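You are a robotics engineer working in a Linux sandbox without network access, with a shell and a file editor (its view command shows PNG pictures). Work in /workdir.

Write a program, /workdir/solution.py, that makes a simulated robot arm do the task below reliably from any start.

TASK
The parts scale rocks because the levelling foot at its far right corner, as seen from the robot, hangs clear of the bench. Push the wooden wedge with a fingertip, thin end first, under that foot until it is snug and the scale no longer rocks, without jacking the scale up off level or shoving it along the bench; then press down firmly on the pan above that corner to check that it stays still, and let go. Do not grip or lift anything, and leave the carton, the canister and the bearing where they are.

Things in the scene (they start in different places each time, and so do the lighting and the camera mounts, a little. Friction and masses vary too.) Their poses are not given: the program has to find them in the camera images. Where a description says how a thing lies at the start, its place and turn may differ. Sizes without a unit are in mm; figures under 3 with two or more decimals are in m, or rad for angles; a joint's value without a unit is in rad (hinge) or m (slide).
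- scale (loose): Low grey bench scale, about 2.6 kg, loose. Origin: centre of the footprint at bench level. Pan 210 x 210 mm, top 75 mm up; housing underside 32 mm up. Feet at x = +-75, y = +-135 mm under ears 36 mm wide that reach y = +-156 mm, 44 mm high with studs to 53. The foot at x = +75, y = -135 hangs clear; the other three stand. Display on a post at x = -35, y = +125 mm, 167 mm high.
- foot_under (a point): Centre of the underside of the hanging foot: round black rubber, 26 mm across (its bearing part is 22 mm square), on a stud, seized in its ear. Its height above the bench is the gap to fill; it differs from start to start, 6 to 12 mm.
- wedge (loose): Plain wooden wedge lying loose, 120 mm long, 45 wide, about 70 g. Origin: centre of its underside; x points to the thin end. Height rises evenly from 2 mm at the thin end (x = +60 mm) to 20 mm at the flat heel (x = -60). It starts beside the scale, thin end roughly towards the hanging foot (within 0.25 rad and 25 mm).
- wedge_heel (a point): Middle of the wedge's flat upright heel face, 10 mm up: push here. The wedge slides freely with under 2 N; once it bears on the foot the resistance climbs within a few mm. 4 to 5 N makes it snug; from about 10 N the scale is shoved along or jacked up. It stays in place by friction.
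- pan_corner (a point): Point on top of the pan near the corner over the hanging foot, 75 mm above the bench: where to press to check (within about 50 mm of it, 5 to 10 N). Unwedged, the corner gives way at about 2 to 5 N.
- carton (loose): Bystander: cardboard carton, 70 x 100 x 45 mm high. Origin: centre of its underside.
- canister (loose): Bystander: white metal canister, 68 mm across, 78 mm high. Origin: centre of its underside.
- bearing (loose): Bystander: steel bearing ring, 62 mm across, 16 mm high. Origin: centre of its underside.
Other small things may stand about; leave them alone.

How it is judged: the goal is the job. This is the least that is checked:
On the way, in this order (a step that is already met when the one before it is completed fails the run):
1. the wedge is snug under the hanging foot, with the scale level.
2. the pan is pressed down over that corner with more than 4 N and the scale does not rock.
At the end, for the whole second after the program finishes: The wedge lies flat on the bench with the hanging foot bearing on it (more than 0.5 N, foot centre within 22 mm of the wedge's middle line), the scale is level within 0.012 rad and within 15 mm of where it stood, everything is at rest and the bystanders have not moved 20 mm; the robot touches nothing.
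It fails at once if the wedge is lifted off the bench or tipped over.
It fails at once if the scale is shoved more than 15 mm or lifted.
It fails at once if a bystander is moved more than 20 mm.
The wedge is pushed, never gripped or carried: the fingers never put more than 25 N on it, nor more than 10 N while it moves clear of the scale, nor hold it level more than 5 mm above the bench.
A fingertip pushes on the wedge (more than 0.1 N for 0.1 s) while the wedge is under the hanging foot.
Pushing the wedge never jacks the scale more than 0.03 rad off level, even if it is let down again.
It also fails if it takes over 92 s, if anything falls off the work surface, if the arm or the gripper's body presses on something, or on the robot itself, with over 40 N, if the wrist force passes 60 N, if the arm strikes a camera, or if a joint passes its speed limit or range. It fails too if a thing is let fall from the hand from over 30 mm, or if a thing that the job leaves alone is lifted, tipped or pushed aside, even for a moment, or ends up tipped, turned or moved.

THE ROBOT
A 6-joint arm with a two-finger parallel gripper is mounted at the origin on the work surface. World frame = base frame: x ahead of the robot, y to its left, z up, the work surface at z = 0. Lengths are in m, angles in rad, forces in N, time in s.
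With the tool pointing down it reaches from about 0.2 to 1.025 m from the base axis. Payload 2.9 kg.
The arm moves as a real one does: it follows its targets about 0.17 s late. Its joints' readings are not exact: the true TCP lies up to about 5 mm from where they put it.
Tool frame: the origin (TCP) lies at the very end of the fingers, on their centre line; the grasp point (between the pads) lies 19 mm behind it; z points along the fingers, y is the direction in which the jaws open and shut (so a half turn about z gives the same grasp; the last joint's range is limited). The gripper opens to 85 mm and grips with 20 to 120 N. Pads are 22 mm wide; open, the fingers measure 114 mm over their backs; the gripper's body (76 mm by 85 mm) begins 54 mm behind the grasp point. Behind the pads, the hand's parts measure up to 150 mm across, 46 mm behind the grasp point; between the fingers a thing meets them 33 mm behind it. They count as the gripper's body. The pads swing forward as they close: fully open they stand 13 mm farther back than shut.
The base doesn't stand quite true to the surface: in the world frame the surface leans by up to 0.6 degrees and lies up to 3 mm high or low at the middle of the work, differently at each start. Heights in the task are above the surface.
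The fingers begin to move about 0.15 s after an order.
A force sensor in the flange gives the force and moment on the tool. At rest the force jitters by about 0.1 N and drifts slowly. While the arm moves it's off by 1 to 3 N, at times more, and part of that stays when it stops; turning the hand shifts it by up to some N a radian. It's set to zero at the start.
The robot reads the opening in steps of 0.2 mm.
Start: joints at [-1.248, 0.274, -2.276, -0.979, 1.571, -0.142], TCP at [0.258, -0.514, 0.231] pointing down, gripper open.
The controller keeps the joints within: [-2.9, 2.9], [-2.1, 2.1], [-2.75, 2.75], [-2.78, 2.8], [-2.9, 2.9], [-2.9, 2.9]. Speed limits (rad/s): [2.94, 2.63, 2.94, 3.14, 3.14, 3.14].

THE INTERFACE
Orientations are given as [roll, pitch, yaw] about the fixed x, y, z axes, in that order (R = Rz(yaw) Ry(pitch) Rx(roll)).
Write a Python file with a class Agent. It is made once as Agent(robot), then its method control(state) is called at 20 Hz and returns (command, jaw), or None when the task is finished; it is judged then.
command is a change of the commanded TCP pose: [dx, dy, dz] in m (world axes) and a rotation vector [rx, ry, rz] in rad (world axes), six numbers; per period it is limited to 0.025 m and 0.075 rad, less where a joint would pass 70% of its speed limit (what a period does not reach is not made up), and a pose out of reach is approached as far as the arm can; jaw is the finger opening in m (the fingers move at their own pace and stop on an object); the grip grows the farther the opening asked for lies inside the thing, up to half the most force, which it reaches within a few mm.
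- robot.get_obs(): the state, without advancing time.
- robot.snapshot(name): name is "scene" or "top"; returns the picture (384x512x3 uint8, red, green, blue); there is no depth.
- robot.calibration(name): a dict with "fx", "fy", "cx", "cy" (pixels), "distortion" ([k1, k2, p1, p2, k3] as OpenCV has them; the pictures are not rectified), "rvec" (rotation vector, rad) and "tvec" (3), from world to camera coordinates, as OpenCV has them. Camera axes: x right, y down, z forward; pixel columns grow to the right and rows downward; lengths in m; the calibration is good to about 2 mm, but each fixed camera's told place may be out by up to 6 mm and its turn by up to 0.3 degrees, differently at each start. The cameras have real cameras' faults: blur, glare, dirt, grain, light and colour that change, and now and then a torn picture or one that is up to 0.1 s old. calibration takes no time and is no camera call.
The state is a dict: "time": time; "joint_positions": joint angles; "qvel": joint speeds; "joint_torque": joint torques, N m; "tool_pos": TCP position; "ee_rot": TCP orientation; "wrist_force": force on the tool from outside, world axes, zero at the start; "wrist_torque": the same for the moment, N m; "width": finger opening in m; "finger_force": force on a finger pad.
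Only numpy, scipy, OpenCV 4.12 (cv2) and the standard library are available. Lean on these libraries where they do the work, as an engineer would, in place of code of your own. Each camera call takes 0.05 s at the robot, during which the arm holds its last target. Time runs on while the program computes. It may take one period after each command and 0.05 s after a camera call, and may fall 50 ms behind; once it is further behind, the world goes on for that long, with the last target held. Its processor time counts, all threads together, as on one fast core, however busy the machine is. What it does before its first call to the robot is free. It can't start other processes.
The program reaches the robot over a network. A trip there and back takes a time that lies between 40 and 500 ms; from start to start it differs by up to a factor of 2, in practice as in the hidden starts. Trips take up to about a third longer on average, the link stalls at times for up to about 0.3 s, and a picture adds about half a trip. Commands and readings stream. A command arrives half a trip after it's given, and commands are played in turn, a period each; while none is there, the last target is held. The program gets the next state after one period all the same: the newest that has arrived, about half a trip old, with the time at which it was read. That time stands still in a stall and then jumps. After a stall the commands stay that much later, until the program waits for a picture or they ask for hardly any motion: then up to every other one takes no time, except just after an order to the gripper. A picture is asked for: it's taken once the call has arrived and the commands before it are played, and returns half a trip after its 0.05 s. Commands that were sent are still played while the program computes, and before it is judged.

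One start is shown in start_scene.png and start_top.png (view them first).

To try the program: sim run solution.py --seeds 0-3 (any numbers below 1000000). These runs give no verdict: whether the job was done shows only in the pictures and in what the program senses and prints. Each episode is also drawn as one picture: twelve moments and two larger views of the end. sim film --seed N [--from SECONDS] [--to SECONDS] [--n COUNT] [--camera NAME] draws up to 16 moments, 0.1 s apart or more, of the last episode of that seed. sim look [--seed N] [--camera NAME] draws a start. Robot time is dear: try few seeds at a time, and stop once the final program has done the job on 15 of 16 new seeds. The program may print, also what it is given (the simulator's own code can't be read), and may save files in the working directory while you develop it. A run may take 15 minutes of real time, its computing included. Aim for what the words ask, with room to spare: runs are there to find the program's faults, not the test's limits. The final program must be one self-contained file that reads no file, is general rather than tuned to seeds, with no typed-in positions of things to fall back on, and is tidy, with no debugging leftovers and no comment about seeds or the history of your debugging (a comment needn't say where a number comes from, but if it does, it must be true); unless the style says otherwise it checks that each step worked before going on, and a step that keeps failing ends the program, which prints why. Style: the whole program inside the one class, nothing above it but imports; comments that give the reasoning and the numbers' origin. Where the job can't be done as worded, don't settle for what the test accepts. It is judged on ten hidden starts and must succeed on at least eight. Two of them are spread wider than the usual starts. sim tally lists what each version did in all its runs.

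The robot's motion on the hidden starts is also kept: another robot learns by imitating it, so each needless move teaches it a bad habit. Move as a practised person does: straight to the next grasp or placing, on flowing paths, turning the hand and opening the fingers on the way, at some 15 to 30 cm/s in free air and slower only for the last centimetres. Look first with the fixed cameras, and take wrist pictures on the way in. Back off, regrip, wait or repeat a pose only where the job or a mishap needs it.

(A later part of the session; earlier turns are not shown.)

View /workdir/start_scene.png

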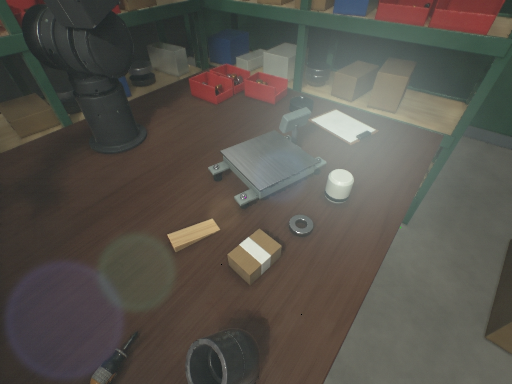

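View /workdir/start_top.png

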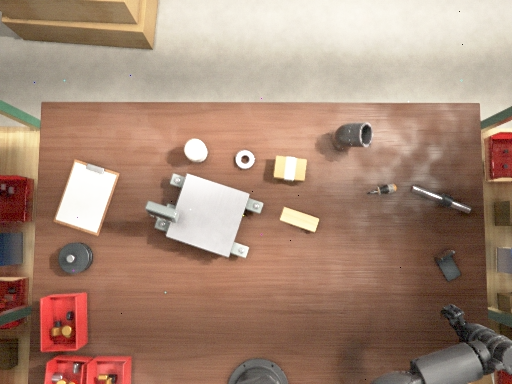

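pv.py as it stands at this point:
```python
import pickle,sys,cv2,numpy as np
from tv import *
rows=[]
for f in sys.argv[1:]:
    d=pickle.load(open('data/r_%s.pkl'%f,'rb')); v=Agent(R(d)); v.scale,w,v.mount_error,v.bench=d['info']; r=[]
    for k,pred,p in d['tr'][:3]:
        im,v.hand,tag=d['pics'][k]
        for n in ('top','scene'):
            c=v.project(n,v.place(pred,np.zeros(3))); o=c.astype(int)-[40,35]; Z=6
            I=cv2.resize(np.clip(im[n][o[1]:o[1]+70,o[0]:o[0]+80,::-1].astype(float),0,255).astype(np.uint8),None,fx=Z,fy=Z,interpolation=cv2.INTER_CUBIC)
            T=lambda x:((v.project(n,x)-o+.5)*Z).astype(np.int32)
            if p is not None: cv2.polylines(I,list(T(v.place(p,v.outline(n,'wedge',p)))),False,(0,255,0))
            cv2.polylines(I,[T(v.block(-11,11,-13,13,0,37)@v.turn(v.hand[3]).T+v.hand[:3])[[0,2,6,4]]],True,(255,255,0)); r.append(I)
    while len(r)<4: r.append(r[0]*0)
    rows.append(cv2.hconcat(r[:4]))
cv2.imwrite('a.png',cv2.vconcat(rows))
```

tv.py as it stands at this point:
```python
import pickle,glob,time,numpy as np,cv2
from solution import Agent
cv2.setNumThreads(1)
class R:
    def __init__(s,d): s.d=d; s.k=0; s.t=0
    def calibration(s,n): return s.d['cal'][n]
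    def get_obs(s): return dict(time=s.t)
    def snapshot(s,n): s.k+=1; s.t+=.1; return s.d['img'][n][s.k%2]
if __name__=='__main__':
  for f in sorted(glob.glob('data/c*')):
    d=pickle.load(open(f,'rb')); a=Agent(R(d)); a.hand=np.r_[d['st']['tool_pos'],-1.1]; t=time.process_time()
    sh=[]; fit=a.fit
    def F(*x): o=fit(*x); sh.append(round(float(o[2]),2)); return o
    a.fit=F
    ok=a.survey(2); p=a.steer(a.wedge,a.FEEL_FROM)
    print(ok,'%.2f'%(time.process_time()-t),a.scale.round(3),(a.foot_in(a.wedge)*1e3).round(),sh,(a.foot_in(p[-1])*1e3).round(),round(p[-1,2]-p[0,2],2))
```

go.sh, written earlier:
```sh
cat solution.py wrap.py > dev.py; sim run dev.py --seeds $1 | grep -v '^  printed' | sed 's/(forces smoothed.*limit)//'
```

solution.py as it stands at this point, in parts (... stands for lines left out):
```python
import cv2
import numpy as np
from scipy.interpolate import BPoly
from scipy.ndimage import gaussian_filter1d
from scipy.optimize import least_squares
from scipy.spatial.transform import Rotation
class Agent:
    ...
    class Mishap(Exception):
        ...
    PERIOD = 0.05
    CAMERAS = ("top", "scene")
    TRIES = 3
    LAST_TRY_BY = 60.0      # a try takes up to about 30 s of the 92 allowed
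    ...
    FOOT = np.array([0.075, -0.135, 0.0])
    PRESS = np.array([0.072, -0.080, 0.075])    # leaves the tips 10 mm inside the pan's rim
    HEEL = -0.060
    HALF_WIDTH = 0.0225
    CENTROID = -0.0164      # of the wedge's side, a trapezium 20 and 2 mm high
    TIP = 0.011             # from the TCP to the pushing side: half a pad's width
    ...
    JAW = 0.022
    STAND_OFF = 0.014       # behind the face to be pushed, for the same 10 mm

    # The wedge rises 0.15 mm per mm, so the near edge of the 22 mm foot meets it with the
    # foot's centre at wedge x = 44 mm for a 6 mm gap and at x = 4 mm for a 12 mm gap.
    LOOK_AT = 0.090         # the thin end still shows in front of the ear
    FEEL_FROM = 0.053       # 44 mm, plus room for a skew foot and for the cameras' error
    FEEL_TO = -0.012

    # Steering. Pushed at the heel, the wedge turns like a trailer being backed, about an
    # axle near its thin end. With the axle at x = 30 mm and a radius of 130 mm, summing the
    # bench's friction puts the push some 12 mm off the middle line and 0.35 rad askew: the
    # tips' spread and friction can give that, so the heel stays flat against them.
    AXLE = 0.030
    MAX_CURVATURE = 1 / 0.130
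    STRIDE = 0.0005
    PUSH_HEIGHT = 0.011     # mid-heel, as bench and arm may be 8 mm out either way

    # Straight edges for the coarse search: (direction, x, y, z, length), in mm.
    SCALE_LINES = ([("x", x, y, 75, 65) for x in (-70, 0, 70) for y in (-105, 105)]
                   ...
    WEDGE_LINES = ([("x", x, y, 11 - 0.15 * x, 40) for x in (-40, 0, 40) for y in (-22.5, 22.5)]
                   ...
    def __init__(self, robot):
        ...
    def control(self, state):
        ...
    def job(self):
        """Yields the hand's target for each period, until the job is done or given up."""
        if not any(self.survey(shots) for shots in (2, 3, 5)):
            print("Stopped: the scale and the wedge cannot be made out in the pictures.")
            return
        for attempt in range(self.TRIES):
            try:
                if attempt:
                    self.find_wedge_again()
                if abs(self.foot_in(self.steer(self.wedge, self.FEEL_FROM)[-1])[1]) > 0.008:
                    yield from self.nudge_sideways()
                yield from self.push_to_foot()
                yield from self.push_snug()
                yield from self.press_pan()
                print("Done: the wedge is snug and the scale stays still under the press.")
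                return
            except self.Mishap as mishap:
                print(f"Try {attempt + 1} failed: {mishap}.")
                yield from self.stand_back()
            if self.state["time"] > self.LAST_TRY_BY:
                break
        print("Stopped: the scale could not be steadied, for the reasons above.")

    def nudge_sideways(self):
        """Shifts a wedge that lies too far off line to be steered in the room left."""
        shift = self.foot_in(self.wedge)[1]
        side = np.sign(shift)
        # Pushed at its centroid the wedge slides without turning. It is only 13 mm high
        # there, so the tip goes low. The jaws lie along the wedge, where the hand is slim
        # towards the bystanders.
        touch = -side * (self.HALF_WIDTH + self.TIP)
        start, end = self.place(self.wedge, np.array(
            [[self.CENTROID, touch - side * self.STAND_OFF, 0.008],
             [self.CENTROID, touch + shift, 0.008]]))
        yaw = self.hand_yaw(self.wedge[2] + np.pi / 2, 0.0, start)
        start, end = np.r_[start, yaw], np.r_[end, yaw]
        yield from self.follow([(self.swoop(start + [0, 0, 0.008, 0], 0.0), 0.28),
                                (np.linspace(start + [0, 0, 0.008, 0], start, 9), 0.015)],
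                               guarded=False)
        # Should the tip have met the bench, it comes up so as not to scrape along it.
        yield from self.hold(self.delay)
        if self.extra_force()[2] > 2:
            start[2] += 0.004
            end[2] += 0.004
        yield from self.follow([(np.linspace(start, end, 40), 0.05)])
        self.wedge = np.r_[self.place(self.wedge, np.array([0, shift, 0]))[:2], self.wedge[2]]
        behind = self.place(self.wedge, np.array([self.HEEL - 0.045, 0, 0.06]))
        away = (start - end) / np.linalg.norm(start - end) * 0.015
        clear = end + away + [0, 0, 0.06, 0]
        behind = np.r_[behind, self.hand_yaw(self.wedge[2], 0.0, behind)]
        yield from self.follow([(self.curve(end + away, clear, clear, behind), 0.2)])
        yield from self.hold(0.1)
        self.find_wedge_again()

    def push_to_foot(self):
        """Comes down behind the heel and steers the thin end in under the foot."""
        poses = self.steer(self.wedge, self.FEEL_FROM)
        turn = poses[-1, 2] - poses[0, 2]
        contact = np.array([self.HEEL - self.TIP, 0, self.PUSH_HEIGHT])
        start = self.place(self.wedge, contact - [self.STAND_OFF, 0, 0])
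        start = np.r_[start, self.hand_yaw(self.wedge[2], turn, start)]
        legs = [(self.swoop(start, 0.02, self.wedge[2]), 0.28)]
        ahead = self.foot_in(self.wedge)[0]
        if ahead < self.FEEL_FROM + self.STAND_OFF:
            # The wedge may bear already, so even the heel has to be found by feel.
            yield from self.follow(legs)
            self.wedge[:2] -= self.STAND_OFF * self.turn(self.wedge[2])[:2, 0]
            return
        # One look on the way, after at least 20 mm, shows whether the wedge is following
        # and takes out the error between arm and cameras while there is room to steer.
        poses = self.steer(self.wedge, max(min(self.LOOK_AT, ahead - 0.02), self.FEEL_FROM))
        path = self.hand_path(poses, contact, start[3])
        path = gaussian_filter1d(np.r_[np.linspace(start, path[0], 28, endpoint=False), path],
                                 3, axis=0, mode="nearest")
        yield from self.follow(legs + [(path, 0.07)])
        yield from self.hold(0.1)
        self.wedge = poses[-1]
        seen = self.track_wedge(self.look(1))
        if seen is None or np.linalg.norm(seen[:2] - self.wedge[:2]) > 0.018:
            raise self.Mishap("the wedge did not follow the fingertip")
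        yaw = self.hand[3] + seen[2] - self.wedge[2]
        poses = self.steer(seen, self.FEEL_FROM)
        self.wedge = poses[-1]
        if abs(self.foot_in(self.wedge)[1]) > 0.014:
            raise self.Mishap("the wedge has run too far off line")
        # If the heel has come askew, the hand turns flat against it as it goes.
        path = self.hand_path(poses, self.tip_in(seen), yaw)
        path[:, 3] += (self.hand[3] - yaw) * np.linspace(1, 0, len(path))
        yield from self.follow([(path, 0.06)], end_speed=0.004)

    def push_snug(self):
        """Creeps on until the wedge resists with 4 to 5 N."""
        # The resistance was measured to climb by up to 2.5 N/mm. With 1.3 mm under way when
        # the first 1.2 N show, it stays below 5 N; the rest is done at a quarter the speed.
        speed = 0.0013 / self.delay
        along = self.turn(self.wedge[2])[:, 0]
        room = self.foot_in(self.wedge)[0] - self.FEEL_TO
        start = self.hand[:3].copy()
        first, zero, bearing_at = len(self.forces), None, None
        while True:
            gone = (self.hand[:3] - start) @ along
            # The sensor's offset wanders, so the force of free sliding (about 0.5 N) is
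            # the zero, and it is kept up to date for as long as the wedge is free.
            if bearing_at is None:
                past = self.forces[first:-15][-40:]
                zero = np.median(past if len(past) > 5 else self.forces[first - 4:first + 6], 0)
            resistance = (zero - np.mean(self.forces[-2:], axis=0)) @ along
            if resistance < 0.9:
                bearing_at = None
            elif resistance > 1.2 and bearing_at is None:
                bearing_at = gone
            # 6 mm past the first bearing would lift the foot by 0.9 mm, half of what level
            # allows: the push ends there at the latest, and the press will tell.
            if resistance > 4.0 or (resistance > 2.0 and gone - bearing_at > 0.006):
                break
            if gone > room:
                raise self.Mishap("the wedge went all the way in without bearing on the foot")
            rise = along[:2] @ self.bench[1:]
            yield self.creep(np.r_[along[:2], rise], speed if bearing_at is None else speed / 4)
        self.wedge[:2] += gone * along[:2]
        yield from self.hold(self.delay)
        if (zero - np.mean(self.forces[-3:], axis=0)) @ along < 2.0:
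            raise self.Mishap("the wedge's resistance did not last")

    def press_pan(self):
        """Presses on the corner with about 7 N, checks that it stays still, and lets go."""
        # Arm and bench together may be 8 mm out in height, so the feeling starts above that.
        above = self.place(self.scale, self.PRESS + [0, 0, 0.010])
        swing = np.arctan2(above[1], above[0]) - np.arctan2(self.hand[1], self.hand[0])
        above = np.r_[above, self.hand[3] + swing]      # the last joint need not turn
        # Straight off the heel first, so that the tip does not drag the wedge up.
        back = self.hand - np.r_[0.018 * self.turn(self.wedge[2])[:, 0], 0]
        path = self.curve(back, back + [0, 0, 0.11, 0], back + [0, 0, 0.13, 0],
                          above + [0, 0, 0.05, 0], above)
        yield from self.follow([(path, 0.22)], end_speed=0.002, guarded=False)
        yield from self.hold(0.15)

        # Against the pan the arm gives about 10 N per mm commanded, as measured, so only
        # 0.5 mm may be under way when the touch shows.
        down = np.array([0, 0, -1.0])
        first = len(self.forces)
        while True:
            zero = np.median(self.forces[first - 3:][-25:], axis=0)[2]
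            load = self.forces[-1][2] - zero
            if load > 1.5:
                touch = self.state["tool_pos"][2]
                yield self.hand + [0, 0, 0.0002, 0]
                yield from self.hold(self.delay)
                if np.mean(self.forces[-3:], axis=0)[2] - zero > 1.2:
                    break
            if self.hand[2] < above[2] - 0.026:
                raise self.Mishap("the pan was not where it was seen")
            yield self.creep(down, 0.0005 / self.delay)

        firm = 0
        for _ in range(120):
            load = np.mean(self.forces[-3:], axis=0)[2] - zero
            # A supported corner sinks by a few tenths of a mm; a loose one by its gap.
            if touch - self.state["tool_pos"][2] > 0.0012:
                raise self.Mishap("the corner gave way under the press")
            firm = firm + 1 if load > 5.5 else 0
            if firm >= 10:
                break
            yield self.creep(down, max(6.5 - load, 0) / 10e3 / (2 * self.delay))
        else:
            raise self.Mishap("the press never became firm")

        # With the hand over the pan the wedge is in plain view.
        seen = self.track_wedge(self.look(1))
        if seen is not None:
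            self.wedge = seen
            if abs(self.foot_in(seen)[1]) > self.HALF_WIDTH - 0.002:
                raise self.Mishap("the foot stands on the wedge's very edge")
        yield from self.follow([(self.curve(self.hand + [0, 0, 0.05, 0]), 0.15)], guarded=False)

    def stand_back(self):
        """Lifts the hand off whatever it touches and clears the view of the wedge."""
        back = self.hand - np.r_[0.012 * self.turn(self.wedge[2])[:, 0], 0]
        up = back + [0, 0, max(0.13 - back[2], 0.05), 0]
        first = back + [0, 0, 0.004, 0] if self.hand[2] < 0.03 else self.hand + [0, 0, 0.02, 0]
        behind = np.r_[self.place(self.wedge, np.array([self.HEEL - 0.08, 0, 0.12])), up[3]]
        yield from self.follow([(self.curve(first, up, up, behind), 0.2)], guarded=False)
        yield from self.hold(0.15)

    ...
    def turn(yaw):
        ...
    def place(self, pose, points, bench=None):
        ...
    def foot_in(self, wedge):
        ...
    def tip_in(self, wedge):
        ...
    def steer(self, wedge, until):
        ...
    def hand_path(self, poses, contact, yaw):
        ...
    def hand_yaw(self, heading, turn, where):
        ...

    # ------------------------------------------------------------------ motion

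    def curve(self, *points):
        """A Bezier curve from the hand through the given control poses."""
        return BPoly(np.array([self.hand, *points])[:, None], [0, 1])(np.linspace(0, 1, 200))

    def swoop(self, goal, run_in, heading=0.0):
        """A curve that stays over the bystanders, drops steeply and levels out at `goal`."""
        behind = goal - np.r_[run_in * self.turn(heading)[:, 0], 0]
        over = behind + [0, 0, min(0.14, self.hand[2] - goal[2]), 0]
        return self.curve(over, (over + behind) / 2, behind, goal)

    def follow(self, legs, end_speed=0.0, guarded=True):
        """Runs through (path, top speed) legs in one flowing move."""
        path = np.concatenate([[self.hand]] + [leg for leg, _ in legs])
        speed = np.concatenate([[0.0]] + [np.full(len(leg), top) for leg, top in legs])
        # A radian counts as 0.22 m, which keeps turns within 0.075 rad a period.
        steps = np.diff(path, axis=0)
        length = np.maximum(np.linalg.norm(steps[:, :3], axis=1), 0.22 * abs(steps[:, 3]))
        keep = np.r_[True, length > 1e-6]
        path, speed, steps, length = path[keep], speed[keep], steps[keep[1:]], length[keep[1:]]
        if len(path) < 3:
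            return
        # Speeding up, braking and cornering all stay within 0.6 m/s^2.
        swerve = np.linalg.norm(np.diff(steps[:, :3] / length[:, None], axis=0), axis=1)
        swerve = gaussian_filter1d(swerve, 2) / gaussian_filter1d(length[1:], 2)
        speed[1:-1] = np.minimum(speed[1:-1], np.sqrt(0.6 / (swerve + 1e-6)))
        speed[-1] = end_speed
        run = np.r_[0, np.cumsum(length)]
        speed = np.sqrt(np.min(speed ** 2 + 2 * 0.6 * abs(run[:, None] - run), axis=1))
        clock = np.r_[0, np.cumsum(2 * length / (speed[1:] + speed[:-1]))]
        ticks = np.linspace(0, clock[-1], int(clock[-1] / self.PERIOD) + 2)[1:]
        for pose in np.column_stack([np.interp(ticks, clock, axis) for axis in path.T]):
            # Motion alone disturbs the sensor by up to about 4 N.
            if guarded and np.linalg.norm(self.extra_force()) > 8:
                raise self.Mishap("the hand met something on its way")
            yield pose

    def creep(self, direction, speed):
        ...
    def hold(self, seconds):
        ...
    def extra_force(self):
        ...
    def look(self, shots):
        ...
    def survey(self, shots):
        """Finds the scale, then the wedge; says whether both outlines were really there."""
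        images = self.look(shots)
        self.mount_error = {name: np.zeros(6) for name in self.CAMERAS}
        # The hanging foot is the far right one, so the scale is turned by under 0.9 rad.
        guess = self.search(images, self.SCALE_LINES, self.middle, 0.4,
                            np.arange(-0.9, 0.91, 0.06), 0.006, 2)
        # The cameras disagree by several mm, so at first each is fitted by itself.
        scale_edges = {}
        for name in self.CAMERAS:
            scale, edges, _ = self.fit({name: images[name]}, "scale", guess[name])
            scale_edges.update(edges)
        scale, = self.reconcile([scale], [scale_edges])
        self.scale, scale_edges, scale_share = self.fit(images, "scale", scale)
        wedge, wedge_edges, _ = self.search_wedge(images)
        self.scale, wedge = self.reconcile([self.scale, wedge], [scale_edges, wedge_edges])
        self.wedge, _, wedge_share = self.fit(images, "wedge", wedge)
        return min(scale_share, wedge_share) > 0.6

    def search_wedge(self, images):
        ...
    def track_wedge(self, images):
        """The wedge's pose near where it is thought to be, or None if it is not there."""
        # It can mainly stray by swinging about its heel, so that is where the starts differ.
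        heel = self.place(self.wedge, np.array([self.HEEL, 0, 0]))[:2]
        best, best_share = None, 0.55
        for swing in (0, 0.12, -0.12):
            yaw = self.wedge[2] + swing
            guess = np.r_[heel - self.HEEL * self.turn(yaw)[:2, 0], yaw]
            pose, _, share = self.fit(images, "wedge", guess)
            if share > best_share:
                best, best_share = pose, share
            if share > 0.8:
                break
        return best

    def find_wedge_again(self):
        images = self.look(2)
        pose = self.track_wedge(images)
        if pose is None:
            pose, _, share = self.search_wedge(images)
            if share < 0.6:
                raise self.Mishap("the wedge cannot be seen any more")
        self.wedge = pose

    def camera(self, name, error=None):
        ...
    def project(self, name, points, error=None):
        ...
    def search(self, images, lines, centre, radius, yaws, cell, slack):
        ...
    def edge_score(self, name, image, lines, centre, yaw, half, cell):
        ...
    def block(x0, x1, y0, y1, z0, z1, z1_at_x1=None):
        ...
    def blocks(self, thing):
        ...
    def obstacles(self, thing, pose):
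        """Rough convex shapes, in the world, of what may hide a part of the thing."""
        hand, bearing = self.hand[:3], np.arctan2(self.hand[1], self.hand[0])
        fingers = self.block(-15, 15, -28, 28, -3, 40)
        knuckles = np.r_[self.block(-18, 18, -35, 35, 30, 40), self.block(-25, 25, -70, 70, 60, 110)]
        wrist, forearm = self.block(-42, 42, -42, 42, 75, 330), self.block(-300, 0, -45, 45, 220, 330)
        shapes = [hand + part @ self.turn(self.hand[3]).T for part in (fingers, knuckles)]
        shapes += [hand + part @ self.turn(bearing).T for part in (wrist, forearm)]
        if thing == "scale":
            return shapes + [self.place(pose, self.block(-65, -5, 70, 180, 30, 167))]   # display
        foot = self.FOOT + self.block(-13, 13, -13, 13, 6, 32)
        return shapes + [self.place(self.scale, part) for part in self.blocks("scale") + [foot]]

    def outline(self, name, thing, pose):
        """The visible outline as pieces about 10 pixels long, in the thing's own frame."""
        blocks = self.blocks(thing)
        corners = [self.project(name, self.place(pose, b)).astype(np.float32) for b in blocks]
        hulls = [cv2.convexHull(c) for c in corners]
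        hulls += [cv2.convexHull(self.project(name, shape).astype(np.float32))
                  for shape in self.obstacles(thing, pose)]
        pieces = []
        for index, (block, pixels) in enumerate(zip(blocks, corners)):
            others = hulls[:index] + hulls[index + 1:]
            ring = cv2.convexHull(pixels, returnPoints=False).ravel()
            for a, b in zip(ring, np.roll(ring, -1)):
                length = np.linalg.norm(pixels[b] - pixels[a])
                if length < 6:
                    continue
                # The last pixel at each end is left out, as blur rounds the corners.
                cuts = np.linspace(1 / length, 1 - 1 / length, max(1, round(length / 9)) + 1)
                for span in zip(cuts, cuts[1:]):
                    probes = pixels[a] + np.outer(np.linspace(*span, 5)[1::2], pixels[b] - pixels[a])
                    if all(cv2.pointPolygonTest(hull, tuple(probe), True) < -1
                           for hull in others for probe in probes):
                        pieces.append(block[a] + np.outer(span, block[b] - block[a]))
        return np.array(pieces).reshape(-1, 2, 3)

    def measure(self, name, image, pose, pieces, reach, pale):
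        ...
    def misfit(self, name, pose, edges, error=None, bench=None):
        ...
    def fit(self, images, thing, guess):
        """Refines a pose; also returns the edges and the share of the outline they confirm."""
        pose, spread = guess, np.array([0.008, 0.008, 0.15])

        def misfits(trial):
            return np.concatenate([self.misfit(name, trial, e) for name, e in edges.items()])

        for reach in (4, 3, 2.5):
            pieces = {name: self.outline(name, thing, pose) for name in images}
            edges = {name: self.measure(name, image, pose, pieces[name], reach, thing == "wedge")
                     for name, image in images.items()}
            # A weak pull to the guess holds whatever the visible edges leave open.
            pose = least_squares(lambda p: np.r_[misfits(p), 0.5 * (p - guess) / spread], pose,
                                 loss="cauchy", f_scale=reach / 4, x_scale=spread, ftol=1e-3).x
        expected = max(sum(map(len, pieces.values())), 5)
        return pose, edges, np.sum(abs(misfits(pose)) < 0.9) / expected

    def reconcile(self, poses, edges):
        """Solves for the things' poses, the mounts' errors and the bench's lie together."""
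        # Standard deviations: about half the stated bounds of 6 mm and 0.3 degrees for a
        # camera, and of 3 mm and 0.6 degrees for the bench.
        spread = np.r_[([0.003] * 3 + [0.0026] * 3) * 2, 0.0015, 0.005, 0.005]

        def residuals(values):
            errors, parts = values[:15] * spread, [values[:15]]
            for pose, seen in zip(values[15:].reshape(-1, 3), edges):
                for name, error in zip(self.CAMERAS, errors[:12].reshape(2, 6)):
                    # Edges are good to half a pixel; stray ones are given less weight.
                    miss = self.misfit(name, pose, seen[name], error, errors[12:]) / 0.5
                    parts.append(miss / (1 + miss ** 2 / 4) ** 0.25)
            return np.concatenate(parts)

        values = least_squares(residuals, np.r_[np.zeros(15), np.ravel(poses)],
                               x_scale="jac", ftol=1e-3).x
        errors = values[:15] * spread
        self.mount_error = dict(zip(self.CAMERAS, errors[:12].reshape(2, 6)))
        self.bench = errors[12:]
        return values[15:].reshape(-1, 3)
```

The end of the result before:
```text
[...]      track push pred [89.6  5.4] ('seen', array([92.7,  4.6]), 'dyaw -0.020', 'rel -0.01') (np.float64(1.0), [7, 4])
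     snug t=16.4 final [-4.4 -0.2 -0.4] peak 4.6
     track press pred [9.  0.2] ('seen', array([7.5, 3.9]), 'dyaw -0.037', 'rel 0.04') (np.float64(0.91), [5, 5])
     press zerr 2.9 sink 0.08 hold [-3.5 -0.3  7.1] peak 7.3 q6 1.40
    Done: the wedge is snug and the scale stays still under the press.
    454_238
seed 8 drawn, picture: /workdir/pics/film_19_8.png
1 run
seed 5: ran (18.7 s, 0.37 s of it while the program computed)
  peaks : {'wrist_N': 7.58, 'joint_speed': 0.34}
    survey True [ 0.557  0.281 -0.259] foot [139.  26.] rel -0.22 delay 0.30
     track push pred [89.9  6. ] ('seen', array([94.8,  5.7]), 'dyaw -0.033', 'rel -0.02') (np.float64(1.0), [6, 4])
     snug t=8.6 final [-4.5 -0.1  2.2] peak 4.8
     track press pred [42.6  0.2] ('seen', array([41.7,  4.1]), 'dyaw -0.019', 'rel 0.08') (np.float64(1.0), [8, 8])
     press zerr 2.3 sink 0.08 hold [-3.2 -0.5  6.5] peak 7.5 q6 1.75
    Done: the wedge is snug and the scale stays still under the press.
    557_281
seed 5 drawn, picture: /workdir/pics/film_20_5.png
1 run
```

```bash
cd /workdir; bash go.sh 9; sim film --seed 9 --from 2 --to 10 --n 16; python3 pv.py 612_243 || ls data
```

```text
seed 9: ran (30.62 s, 0.55 s of it while the program computed)
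  peaks : {'wrist_N': 8.89, 'joint_speed': 0.26}
    survey True [ 0.612  0.243 -0.012] foot [105.  48.] rel -0.24 delay 0.28
     nudge
     track nudge pred [104.5  -0. ] ('seen', array([104.7,   1.3]), 'dyaw -0.015', 'rel -0.25') (np.float64(0.95), [10, 10])
     track push pred [84.3  0.6] ('seen', array([85.8,  5. ]), 'dyaw -0.051', 'rel -0.29') (np.float64(1.0), [6, 5])
     snug t=19.8 final [-4.9 -0.2 -4. ] peak 5.0
     track press pred [16.1  0.3] ('seen', array([15.3,  6.4]), 'dyaw -0.025', 'rel -0.21') (np.float64(1.0), [6, 9])
     press zerr -0.1 sink 0.04 hold [-4.8 -0.2  7.3] peak 7.5 q6 1.68
    Done: the wedge is snug and the scale stays still under the press.
    611_243
seed 9 drawn, picture: /workdir/pics/film_21_9.png
1 run
picture: /workdir/pics/part_1_9.png
c1799219847637846084.pkl
c1799219847841964627.pkl
c1799219849641894679.pkl
c1799219849676616939.pkl
c1799219854725403748.pkl
c1799219854783692075.pkl
c1799219857393316912.pkl
c1799219857658238079.pkl
c1799219861498309294.pkl
c1799219861796485017.pkl
c1799219864466993820.pkl
c1799219864608479347.pkl
e_597.pkl
e_599.pkl
r_454_238.pkl
r_517_48.pkl
r_520_164.pkl
r_548_157.pkl
r_557_281.pkl
r_611_243.pkl
Traceback (most recent call last):
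  File "/workdir/pv.py", line 5, in <module>
    d=pickle.load(open('data/r_%s.pkl'%f,'rb')); v=Agent(R(d)); v.scale,w,v.mount_error,v.bench=d['info']; r=[]
                  ~~~~^^^^^^^^^^^^^^^^^^^^^^^^
FileNotFoundError: [Errno 2] No such file or directory: 'data/r_612_243.pkl'
```

```bash
cd /workdir; python3 pv.py 611_243; python3 pl.py data/r_611_243.pkl data/r_454_238.pkl
```

View /workdir/pics/part_1_9.png

View /workdir/p.png

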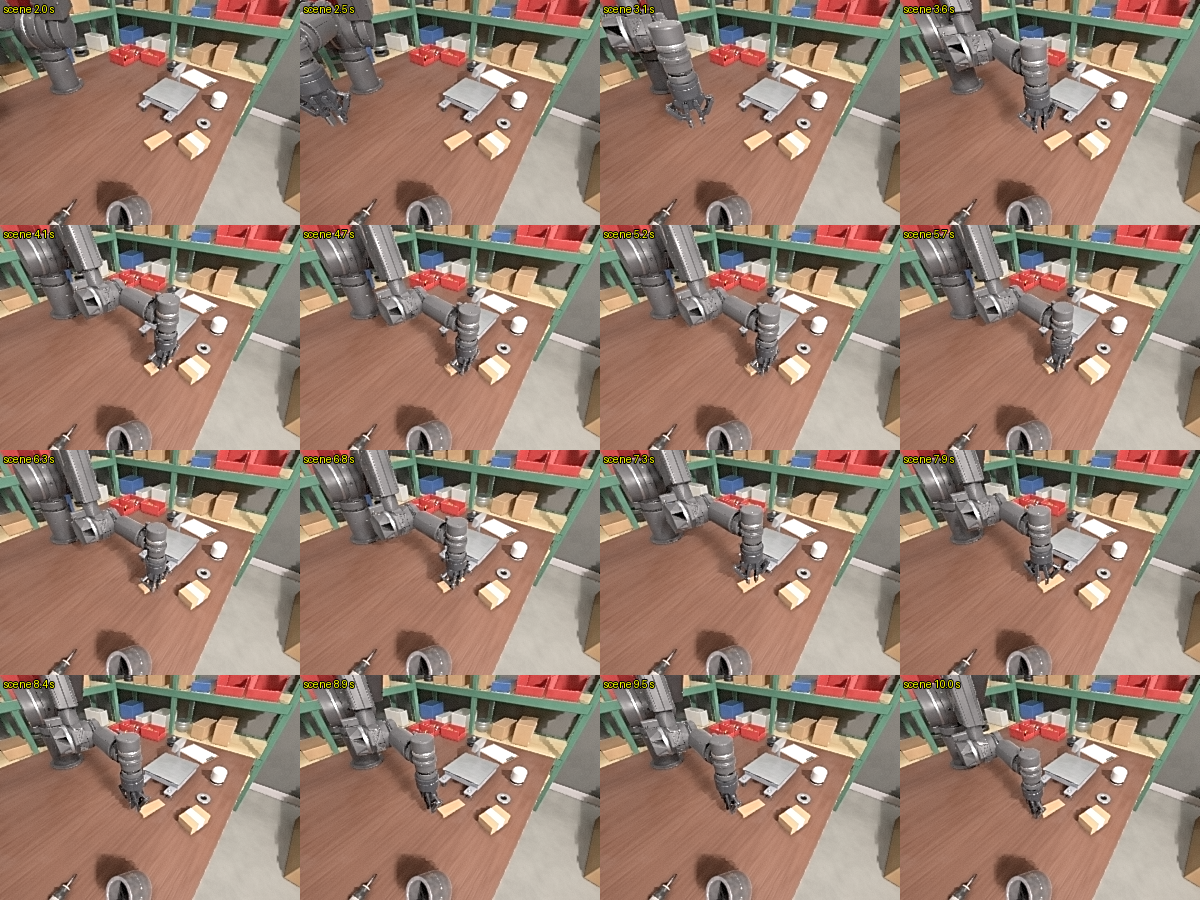

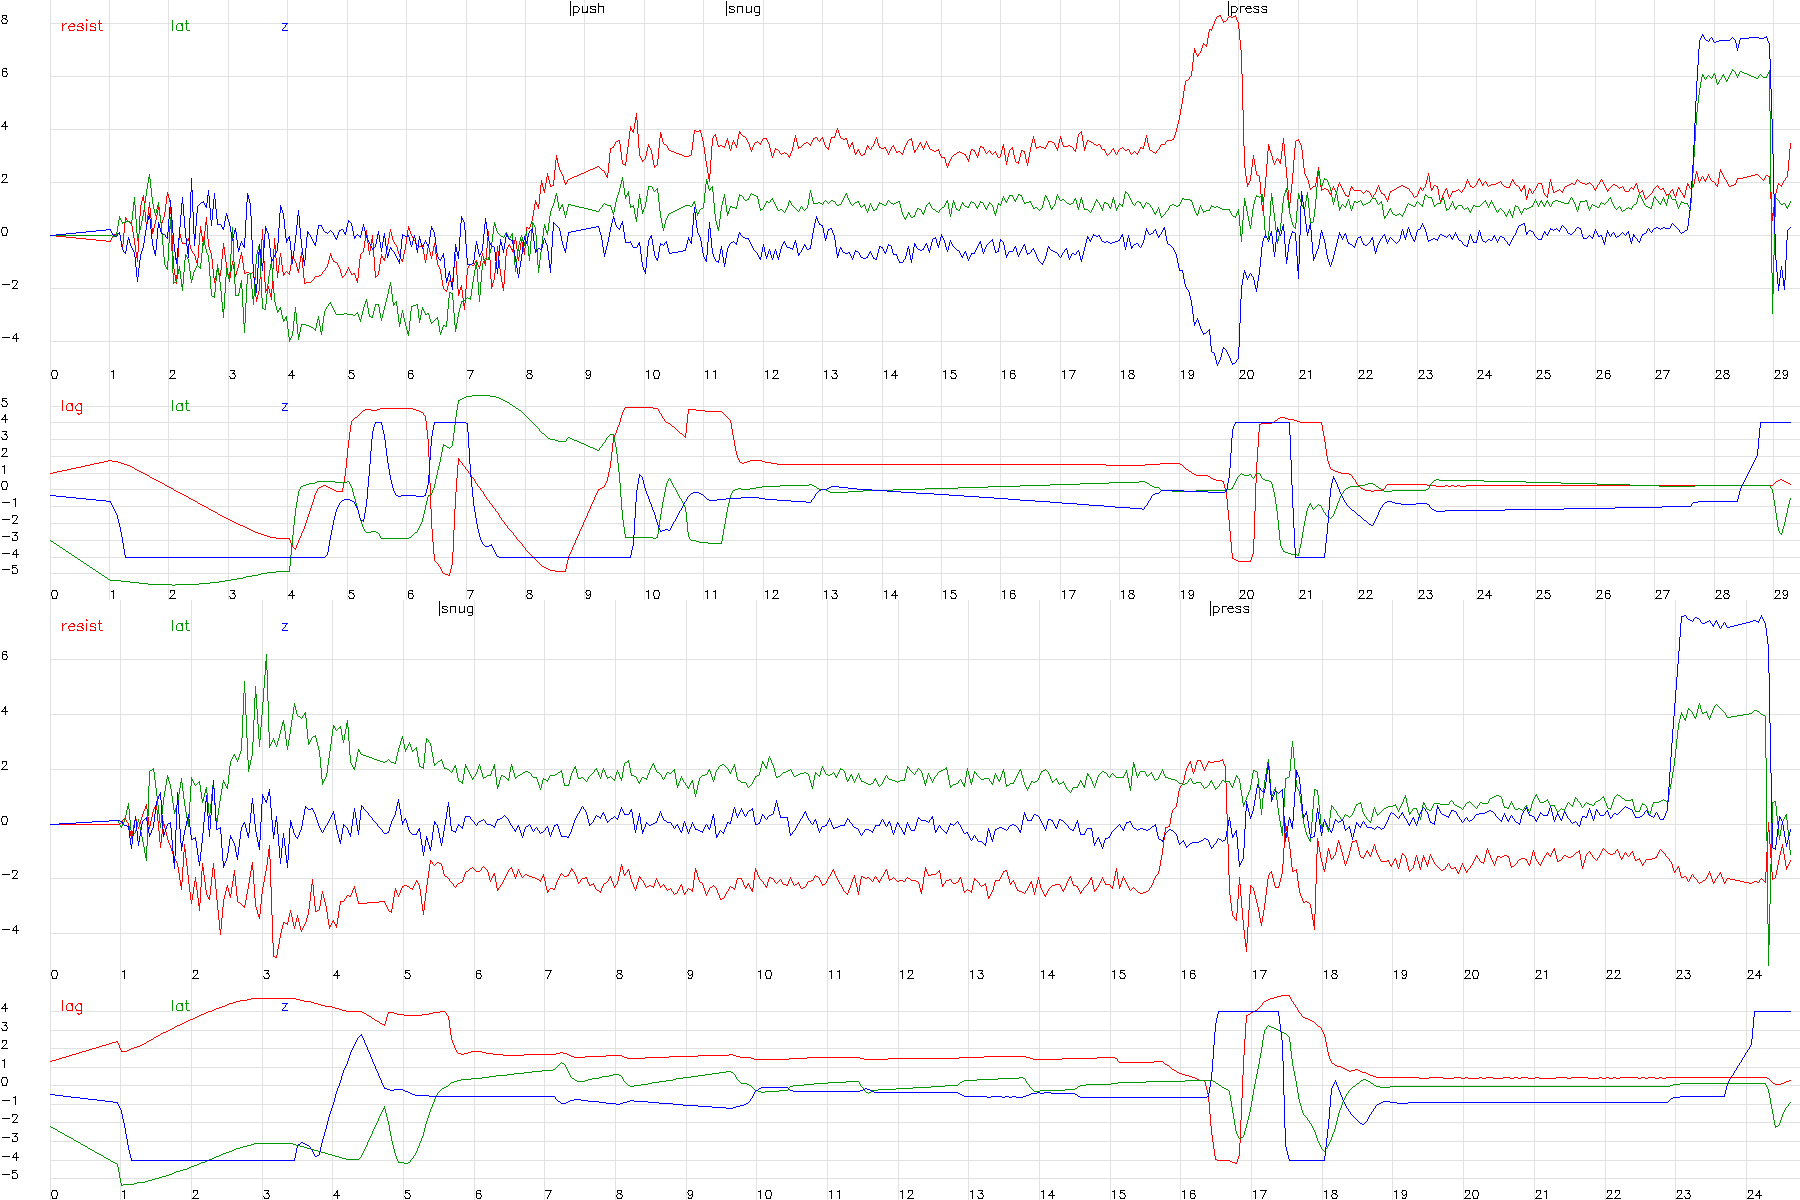

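```bash
cd /workdir; cat > wrap2.py <<'E'
B2=Agent
class Agent(B2):
    def push_snug(s):
        yield from B2.push_snug(s); s.h0=s.hand.copy(); s.y0=s.wedge[2]
    def job(s):
        yield from B2.job(s)
        s.tag='re'; d=np.r_[s.turn(s.y0)[:,0],0]; b=s.h0-d*.02
        yield from s.follow([(s.curve(b+[0,0,.15,0],b+[0,0,.1,0],b,s.h0-d*.007),.2)],guarded=False)
        yield from s.hold(1); s.tag='repush'
        for i in range(130): yield s.creep(d[:3],.0013)
        yield from s.hold(.5)
E
cat solution.py wrap.py wrap2.py > dev.py; sim run dev.py --seeds 9 | grep -E 'snug|press'; sim run dev.py --seeds 5 | grep -E 'snug|press'; cat > t3.py <<'E'
import pickle,sys,numpy as np
np.set_printoptions(precision=1,suppress=True,linewidth=220)
for f in sys.argv[1:]:
    L=pickle.load(open('data/r_%s.pkl'%f,'rb'))['log']; ref=None
    for tag in('snug','repush'):
        l=[x for x in L if x[3]==tag]; y=l[0][2]+np.pi; d=np.array([np.cos(y),np.sin(y),0])
        P=np.array([x[0]['tool_pos'] for x in l])@d*1e3; F=np.array([x[0]['wrist_force'] for x in l])
        if ref is None: ref=P[-1]
        P-=ref; z=np.median(F[(P<-4)&(P>-9)],0); g=np.arange(-4,1.6,.33)
        print(f,tag,g if tag=='snug' else ''); print('  R ',np.array([np.mean(-(F-z)[abs(P-a)<.17]@d) if any(abs(P-a)<.17) else np.nan for a in g])); print('  Fz',np.array([np.mean((F-z)[abs(P-a)<.17,2]) if any(abs(P-a)<.17) else np.nan for a in g]))
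E
python3 t3.py 611_243 557_281
```

```text
     snug t=19.5 final [-4.6 -0.3 -4.1] peak 4.7
     track press pred [16.2  0.3] ('seen', array([15.4,  6.2]), 'dyaw -0.028', 'rel -0.21') (np.float64(1.0), [6, 9])
     press zerr -0.1 sink 0.04 hold [-5.2 -0.2  7.4] peak 7.6 q6 1.68
    Done: the wedge is snug and the scale stays still under the press.
     snug t=8.4 final [-4.6 -0.1  2.4] peak 4.6
     track press pred [42.5  0.2] ('seen', array([41.8,  3.8]), 'dyaw -0.022', 'rel 0.08') (np.float64(1.0), [8, 8])
     press zerr 2.3 sink 0.08 hold [-3.3 -0.6  6.5] peak 7.3 q6 1.75
    Done: the wedge is snug and the scale stays still under the press.
611_243 snug [-4.  -3.7 -3.3 -3.  -2.7 -2.3 -2.  -1.7 -1.4 -1.  -0.7 -0.4 -0.   0.3  0.6  1.   1.3]
  R  [0.1 0.  0.  0.4 0.1 0.2 0.7 0.9 1.4 1.8 2.6 3.9 4.5 nan nan nan nan]
  Fz [ 0.4  0.9  0.9  0.4 -0.7 -0.6 -1.1 -1.3 -1.6 -2.2 -2.4 -3.2 -4.   nan  nan  nan  nan]
611_243 repush 
  R  [ 0.2  0.3  0.2 -0.   0.1  0.2  0.2  0.1  0.1 -0.1 -0.   0.1  2.3  6.2  6.5  6.6  nan]
  Fz [ 0.2  0.1 -0.2 -0.2 -0.3 -0.2 -0.5 -0.2 -0.2 -0.2  0.  -0.1  0.3 -0.2 -0.8 -1.6  nan]
557_281 snug [-4.  -3.7 -3.3 -3.  -2.7 -2.3 -2.  -1.7 -1.4 -1.  -0.7 -0.4 -0.   0.3  0.6  1.   1.3]
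  R  [0.2 0.1 0.5 0.2 0.5 0.3 0.4 0.7 1.3 2.1 2.8 3.9 4.5 nan nan nan nan]
  Fz [-0.   0.2 -0.2 -0.3 -0.1 -0.3 -0.4  0.1  0.3  0.7  1.1  1.6  2.3  nan  nan  nan  nan]
557_281 repush 
  R  [-0.2 -0.1 -0.1 -0.  -0.1  0.2  0.3  0.5  0.3  0.4  0.2  0.3  1.7  4.8  4.8  4.8  4.7]
  Fz [-0.2 -0.3 -0.4 -0.6 -0.4 -0.4 -0.5 -0.4 -0.6 -0.7 -0.7 -0.6 -0.5 -0.3 -0.3  0.1  0.3]
```

```bash
cd /workdir; python3 - <<'E'
s=open('solution.py').read()
def rep(a,b):
    global s
    assert s.count(a)==1,a
    s=s.replace(a,b)
def between(a,b,new):
    global s
    i=s.index(a); j=s.index(b,i); s=s[:i]+new+s[j:]
between("    # Steering. Pushed","    AXLE =",'''    # Steering. Pushed at the heel, the wedge turns like a trailer being backed, about an
    # axle near its thin end. With the axle at x = 30 mm and a radius of 130 mm, the friction
    # at its four corners sums to a push some 12 mm off the middle line and 0.3 rad askew.
    # The tips' spread and friction can give that, so the heel stays flat against them.
''')
between("        for attempt in range(self.TRIES):","    def nudge_sideways",'''        for attempt in range(self.TRIES):
            try:
                if attempt:
                    self.find_wedge_again()
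                # Up to 8 mm off line the foot still bears in full. Once the thin end is
                # past the foot, there is no room for the hand beside the wedge.
                miss = self.foot_in(self.steer(self.wedge, self.FEEL_FROM)[-1])[1]
                if abs(miss) > 0.008 and self.foot_in(self.wedge)[0] > 0.060:
                    yield from self.nudge_sideways()
                yield from self.push_to_foot()
                yield from self.push_snug()
                yield from self.press_pan()
                print(self.verdict())
                return
            except self.Mishap as mishap:
                print(f"Try {attempt + 1} failed: {mishap}.")
                yield from self.stand_back()
            if self.state["time"] > self.LAST_TRY_BY:
                break
        print("Stopped: the scale could not be steadied, for the reasons above.")

''')
between("        # Pushed at its centroid","    def push_to_foot",'''        # Pushed at its centroid the wedge slides without turning. It is only 13 mm high
        # there, so the tips go low, the last 8 mm slowly. The jaws lie along the wedge,
        # which leaves the hand slim towards the bystanders.
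        touch = -side * (self.HALF_WIDTH + self.TIP)
        ends = self.place(self.wedge, np.array(
            [[self.CENTROID, touch - side * self.STAND_OFF, 0.008],
             [self.CENTROID, touch + shift, 0.008]]))
        yaw = self.hand_yaw(self.wedge[2] + np.pi / 2, 0.0, ends[0])
        start, end = np.c_[ends, [yaw, yaw]]
        low = start + [0, 0, 0.008, 0]
        yield from self.follow([(self.swoop(low), 0.28), (np.linspace(low, start, 9), 0.015)],
                               guarded=False)
        # Should the tips have met the bench, they come up so as not to scrape along it.
        yield from self.hold(self.delay)
        if self.extra_force()[2] > 2:
            start[2] += 0.004
            end[2] += 0.004
        yield from self.follow([(np.linspace(start, end, 40), 0.05)])
        self.wedge[:2] += shift * self.turn(self.wedge[2])[:2, 1]

        # Off the side, over the wedge and round behind the heel, where it can be seen.
        off = end + 0.015 * (start - end) / np.linalg.norm(start - end)
        clear = off + [0, 0, 0.06, 0]
        behind = self.place(self.wedge, np.array([self.HEEL - 0.045, 0, 0.06]))
        behind = np.r_[behind, self.hand_yaw(self.wedge[2], 0.0, behind)]
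        yield from self.follow([(self.curve(off, clear, clear, behind), 0.2)])
        yield from self.hold(0.1)
        self.find_wedge_again()

''')
rep("def swoop(self, goal, run_in, heading=0.0):","def swoop(self, goal, run_in=0.0, heading=0.0):")
rep('''drops steeply and levels out at `goal`."""''','''drops steeply and runs in along `heading`."""''')
between("        yield from self.follow(legs + [(path, 0.07)])","    def push_snug",'''        self.wedge = poses[-1]
        yield from self.follow(legs + [(path, 0.07)])
        yield from self.hold(0.1)
        # If the hand or glare hides the wedge, the plan stands: force and press check it.
        seen = self.track_wedge(self.look(1))
        if seen is not None:
            stray, self.wedge = seen - self.wedge, seen
            if np.linalg.norm(stray[:2]) > 0.018 or abs(stray[2]) > 0.15:
                raise self.Mishap("the wedge did not follow the fingertips")
        poses = self.steer(self.wedge, self.FEEL_FROM)
        if abs(self.foot_in(poses[-1])[1]) > 0.014:
            raise self.Mishap("the wedge has run too far off line")
        path = self.hand_path(poses, self.tip_in(self.wedge), self.hand[3])
        self.wedge = poses[-1]
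        yield from self.follow([(path, 0.06)], end_speed=0.004)

''')
between("    def push_snug","    def press_pan",'''    def push_snug(self):
        """Creeps on until the wedge resists with 4 to 5 N."""
        # The resistance was measured to climb by about 2.5 N/mm. With 1.3 mm under way when
        # the first 1.2 N show, it stays below 5 N; the rest is done at a quarter the speed.
        speed = 0.0013 / self.delay
        along = self.turn(self.wedge[2])[:, 0]
        along[2] = along[:2] @ self.bench[1:]
        first, zero, borne = len(self.forces), None, None   # borne: travel since it bore
        while True:
            # The sensor's offset wanders, so the force of free sliding (about 0.5 N) is
            # the zero, and it is kept up to date for as long as the wedge is free.
            if borne is None:
                past = self.forces[first:-15][-40:]
                zero = np.median(past if len(past) > 5 else self.forces[first - 4:first + 6], 0)
            resistance = (zero - np.mean(self.forces[-2:], axis=0)) @ along
            # 4 mm more, with the 1.3 under way, lift the foot by at most 0.8 mm, under half
            # of what level allows: the push ends there, and the press will tell. If there
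            # is next to no resistance by then, it was only the sensor drifting.
            far = borne is not None and borne > 0.004
            if resistance > 4.0 or (far and resistance > 2.0):
                break
            if resistance < 0.9 or far:
                borne = None
            elif resistance > 1.2 and borne is None:
                borne = 0.0
            if self.foot_in(self.wedge)[0] < self.FEEL_TO:
                raise self.Mishap("the wedge went all the way in without bearing on the foot")
            target = self.creep(along, speed if borne is None else speed / 4)
            self.wedge[:2] += (target - self.hand)[:2]
            if borne is not None:
                borne += np.linalg.norm(target - self.hand)
            yield target
        yield from self.hold(self.delay)
        if (zero - np.mean(self.forces[-3:], axis=0)) @ along < 2.0:
            raise self.Mishap("the wedge's resistance did not last")

''')
between("        # Against the pan the arm gives","    def stand_back",'''        # Against the pan the arm was measured to give 10 to 15 N per mm commanded. So only
        # 0.5 mm may be under way when the touch shows, and 0.2 mm of it are called back.
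        down = np.array([0, 0, -1.0])
        first = len(self.forces)
        while True:
            zero = np.median(self.forces[first - 3:][-25:], axis=0)[2]
            if self.forces[-1][2] - zero > 1.5:
                touch = self.state["tool_pos"][2]
                yield self.hand + [0, 0, 0.0002, 0]
                yield from self.hold(self.delay)
                if np.mean(self.forces[-3:], axis=0)[2] - zero > 0.8:
                    break
            if self.hand[2] < above[2] - 0.026:
                raise self.Mishap("the pan was not where it was seen")
            yield self.creep(down, 0.0005 / self.delay)

        firm, give_up = 0.0, self.state["time"] + 8
        while firm < 0.9:
            # A supported corner was measured to sink 0.1 mm; a loose one sinks by its gap.
            if touch - self.state["tool_pos"][2] > 0.0006:
                raise self.Mishap("the corner gave way under the press")
            if self.state["time"] > give_up:
                raise self.Mishap("the press never became firm")
            load = np.mean(self.forces[-3:], axis=0)[2] - zero
            firm = firm + self.PERIOD if load > 5.5 else 0.0
            # What is lacking is made up over two delays, so that it does not overshoot.
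            yield self.creep(down, max(6.5 - load, 0) / 10e3 / (2 * self.delay))
        yield from self.follow([(self.curve(self.hand + [0, 0, 0.05, 0]), 0.15)], guarded=False)

    def verdict(self):
        """A last look: is the foot well on the wedge, and the scale where it stood?"""
        images = self.look(1)
        scale, _, share = self.fit(images, "scale", self.scale)
        wedge = self.track_wedge(images)
        if wedge is None or share < self.CONFIRMED:
            return "Done by feel: the corner is firm, but the last pictures were unclear."
        moved, off = np.linalg.norm(scale[:2] - self.scale[:2]), abs(self.foot_in(wedge)[1])
        # Neither fault can be undone by pushing, so they are only reported.
        outcome = "Done" if moved < 0.015 and off < 0.022 else "Stopped, not as it should be"
        return (f"{outcome}: the corner is firm, the foot is {1000 * off:.0f} mm off the "
                f"wedge's middle line and the scale has moved {1000 * moved:.0f} mm.")

''')
rep("    TRIES = 3\n","    CONFIRMED = 0.6         # share of an outline that must be found; a true fit has 0.8 to 1\n    TRIES = 3\n")
rep("so that the tip does not drag","so that the tips do not drag")
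rep("self.middle, 0.4,","self.middle, 0.48,")
rep("min(scale_share, wedge_share) > 0.6","min(scale_share, wedge_share) > self.CONFIRMED")
rep("best, best_share = None, 0.55","best, best_share = None, self.CONFIRMED")
rep("            if share < 0.6:","            if share < self.CONFIRMED:")
between("        expected = max(sum(","    def reconcile",'''        hits = {name: np.sum(abs(self.misfit(name, pose, e)) < 0.9) for name, e in edges.items()}
        # One camera will do if it sees 12 pieces or so; one that glare has blinded is
        # left out, as its edges are only grain.
        share = max(sum(hits.values()) / max(sum(map(len, pieces.values())), 8),
                    *(hits[name] / max(len(pieces[name]), 12) for name in images))
        for name in images:
            if hits[name] < 0.4 * len(pieces[name]):
                edges[name] = tuple(part[:0] for part in edges[name])
        return pose, edges, share

''')
rep('''        scale_edges = {}
        for name in self.CAMERAS:
            scale, edges, _ = self.fit({name: images[name]}, "scale", guess[name])
            scale_edges.update(edges)
''','''        fits = [self.fit({name: images[name]}, "scale", guess[name]) for name in self.CAMERAS]
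        scale = max(fits, key=lambda fit: fit[2])[0]
        scale_edges = {**fits[0][1], **fits[1][1]}
''')
rep('''        knuckles = np.r_[self.block(-18, 18, -35, 35, 30, 40), self.block(-25, 25, -70, 70, 60, 110)]
        wrist, forearm = self.block(-42, 42, -42, 42, 75, 330), self.block(-300, 0, -45, 45, 220, 330)
''','''        knuckles = np.r_[self.block(-18, 18, -35, 35, 30, 40),
                         self.block(-25, 25, -70, 70, 60, 110)]
        wrist = self.block(-42, 42, -42, 42, 75, 330)
        forearm = self.block(-300, 0, -45, 45, 220, 330)
''')
rep('''                    probes = pixels[a] + np.outer(np.linspace(*span, 5)[1::2], pixels[b] - pixels[a])
''','''                    quarters = np.linspace(*span, 5)[1::2]
                    probes = pixels[a] + np.outer(quarters, pixels[b] - pixels[a])
''')
rep("about 10 pixels long","about 9 pixels long")
rep("self.extra_force()) > 8","self.extra_force()) > 9")
open('solution.py','w').write(s)
E
awk 'length>100' solution.py
cat > t4.py <<'E'
from tv import *
rng=np.random.default_rng(0)
def run(d):
    a=Agent(R(d)); a.hand=np.r_[d['st']['tool_pos'],-1.1]; ok=a.survey(2); return ok,a
def deg(i,m):
    i=i.astype(float)
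    if m=='white': i=i*0+255
    if m=='junk': i=128+rng.normal(0,25,i.shape)
    if m=='noise': i=i+rng.normal(0,25,i.shape)
    if m=='blur': i=cv2.GaussianBlur(i,(0,0),1.6)
    if m=='dark': i=i*.25+rng.normal(0,3,i.shape)
    if m=='hot': i=i*1.8
    if m=='tear' and rng.random()<.6: r=rng.integers(130,260); i[r:]=np.roll(i[r:],rng.integers(3,12),1)
    return np.clip(i,0,255).astype(np.uint8)
D=[pickle.load(open(f,'rb')) for f in sorted(glob.glob('data/c*'))]; B=[run(d)[1] for d in D]
for mt,ms in(('white',''),('','white'),('junk',''),('','junk'),('noise','noise'),('blur','blur'),('dark','dark'),('hot','hot'),('tear','tear')):
    o=[]
    for d,b in zip(D,B):
        e=dict(d,img={'top':[deg(i,mt) for i in d['img']['top']],'scene':[deg(i,ms) for i in d['img']['scene']]})
        ok,a=run(e); o.append('%s%.0f/%.0f'%('' if ok else 'X',np.linalg.norm(a.wedge[:2]-b.wedge[:2])*1e3,np.linalg.norm(a.foot_in(a.wedge)-b.foot_in(b.wedge))*1e3))
    print(mt,ms,' '.join(o))
E
OMP_NUM_THREADS=1 python3 t4.py
python3 - <<'E'
import pickle,glob,numpy as np
for f in glob.glob('/workdir/data/r_*'):
    L=[l for l in pickle.load(open(f,'rb'))['log'] if l[3] in('push','nudge')]; F=np.array([l[0]['wrist_force'] for l in L])
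    print(round(max(np.linalg.norm(F[i-2:i].mean(0)-np.median(F[max(0,i-30):i],0)) for i in range(2,len(F))),1),end=' ')
E
```

```text
white  3/3 3/4 4/3 6/1 2/2 2/3 5/2 4/2 7/2 5/2 2/2 1/2
 white 5/2 7/3 5/2 9/1 4/1 2/2 8/1 7/1 6/2 5/1 1/3 X892/211
junk  9/7 10/3 10/1 15/4 10/4 4/3 9/8 3/2 6/5 13/4 3/2 8/1
 junk 16/1 14/3 21/5 21/3 15/3 2/4 7/5 11/1 17/3 6/2 12/2 7/2
noise noise 1/1 0/1 0/0 0/0 0/0 1/0 0/0 0/0 1/1 0/0 0/0 0/0
blur blur 1/1 2/1 1/1 1/1 1/0 1/0 0/1 1/1 0/1 0/0 1/0 0/1
dark dark 0/1 1/1 0/0 0/0 0/0 1/0 1/0 0/0 0/0 0/0 0/0 0/0
hot hot 1/0 1/2 2/1 1/2 2/1 1/0 1/1 1/1 X86/96 3/1 1/1 0/2
tear tear 4/2 8/0 5/1 10/2 0/0 4/2 1/1 0/0 3/2 14/4 7/5 8/1
2.8 3.2 3.4 2.9 3.4 3.1
```

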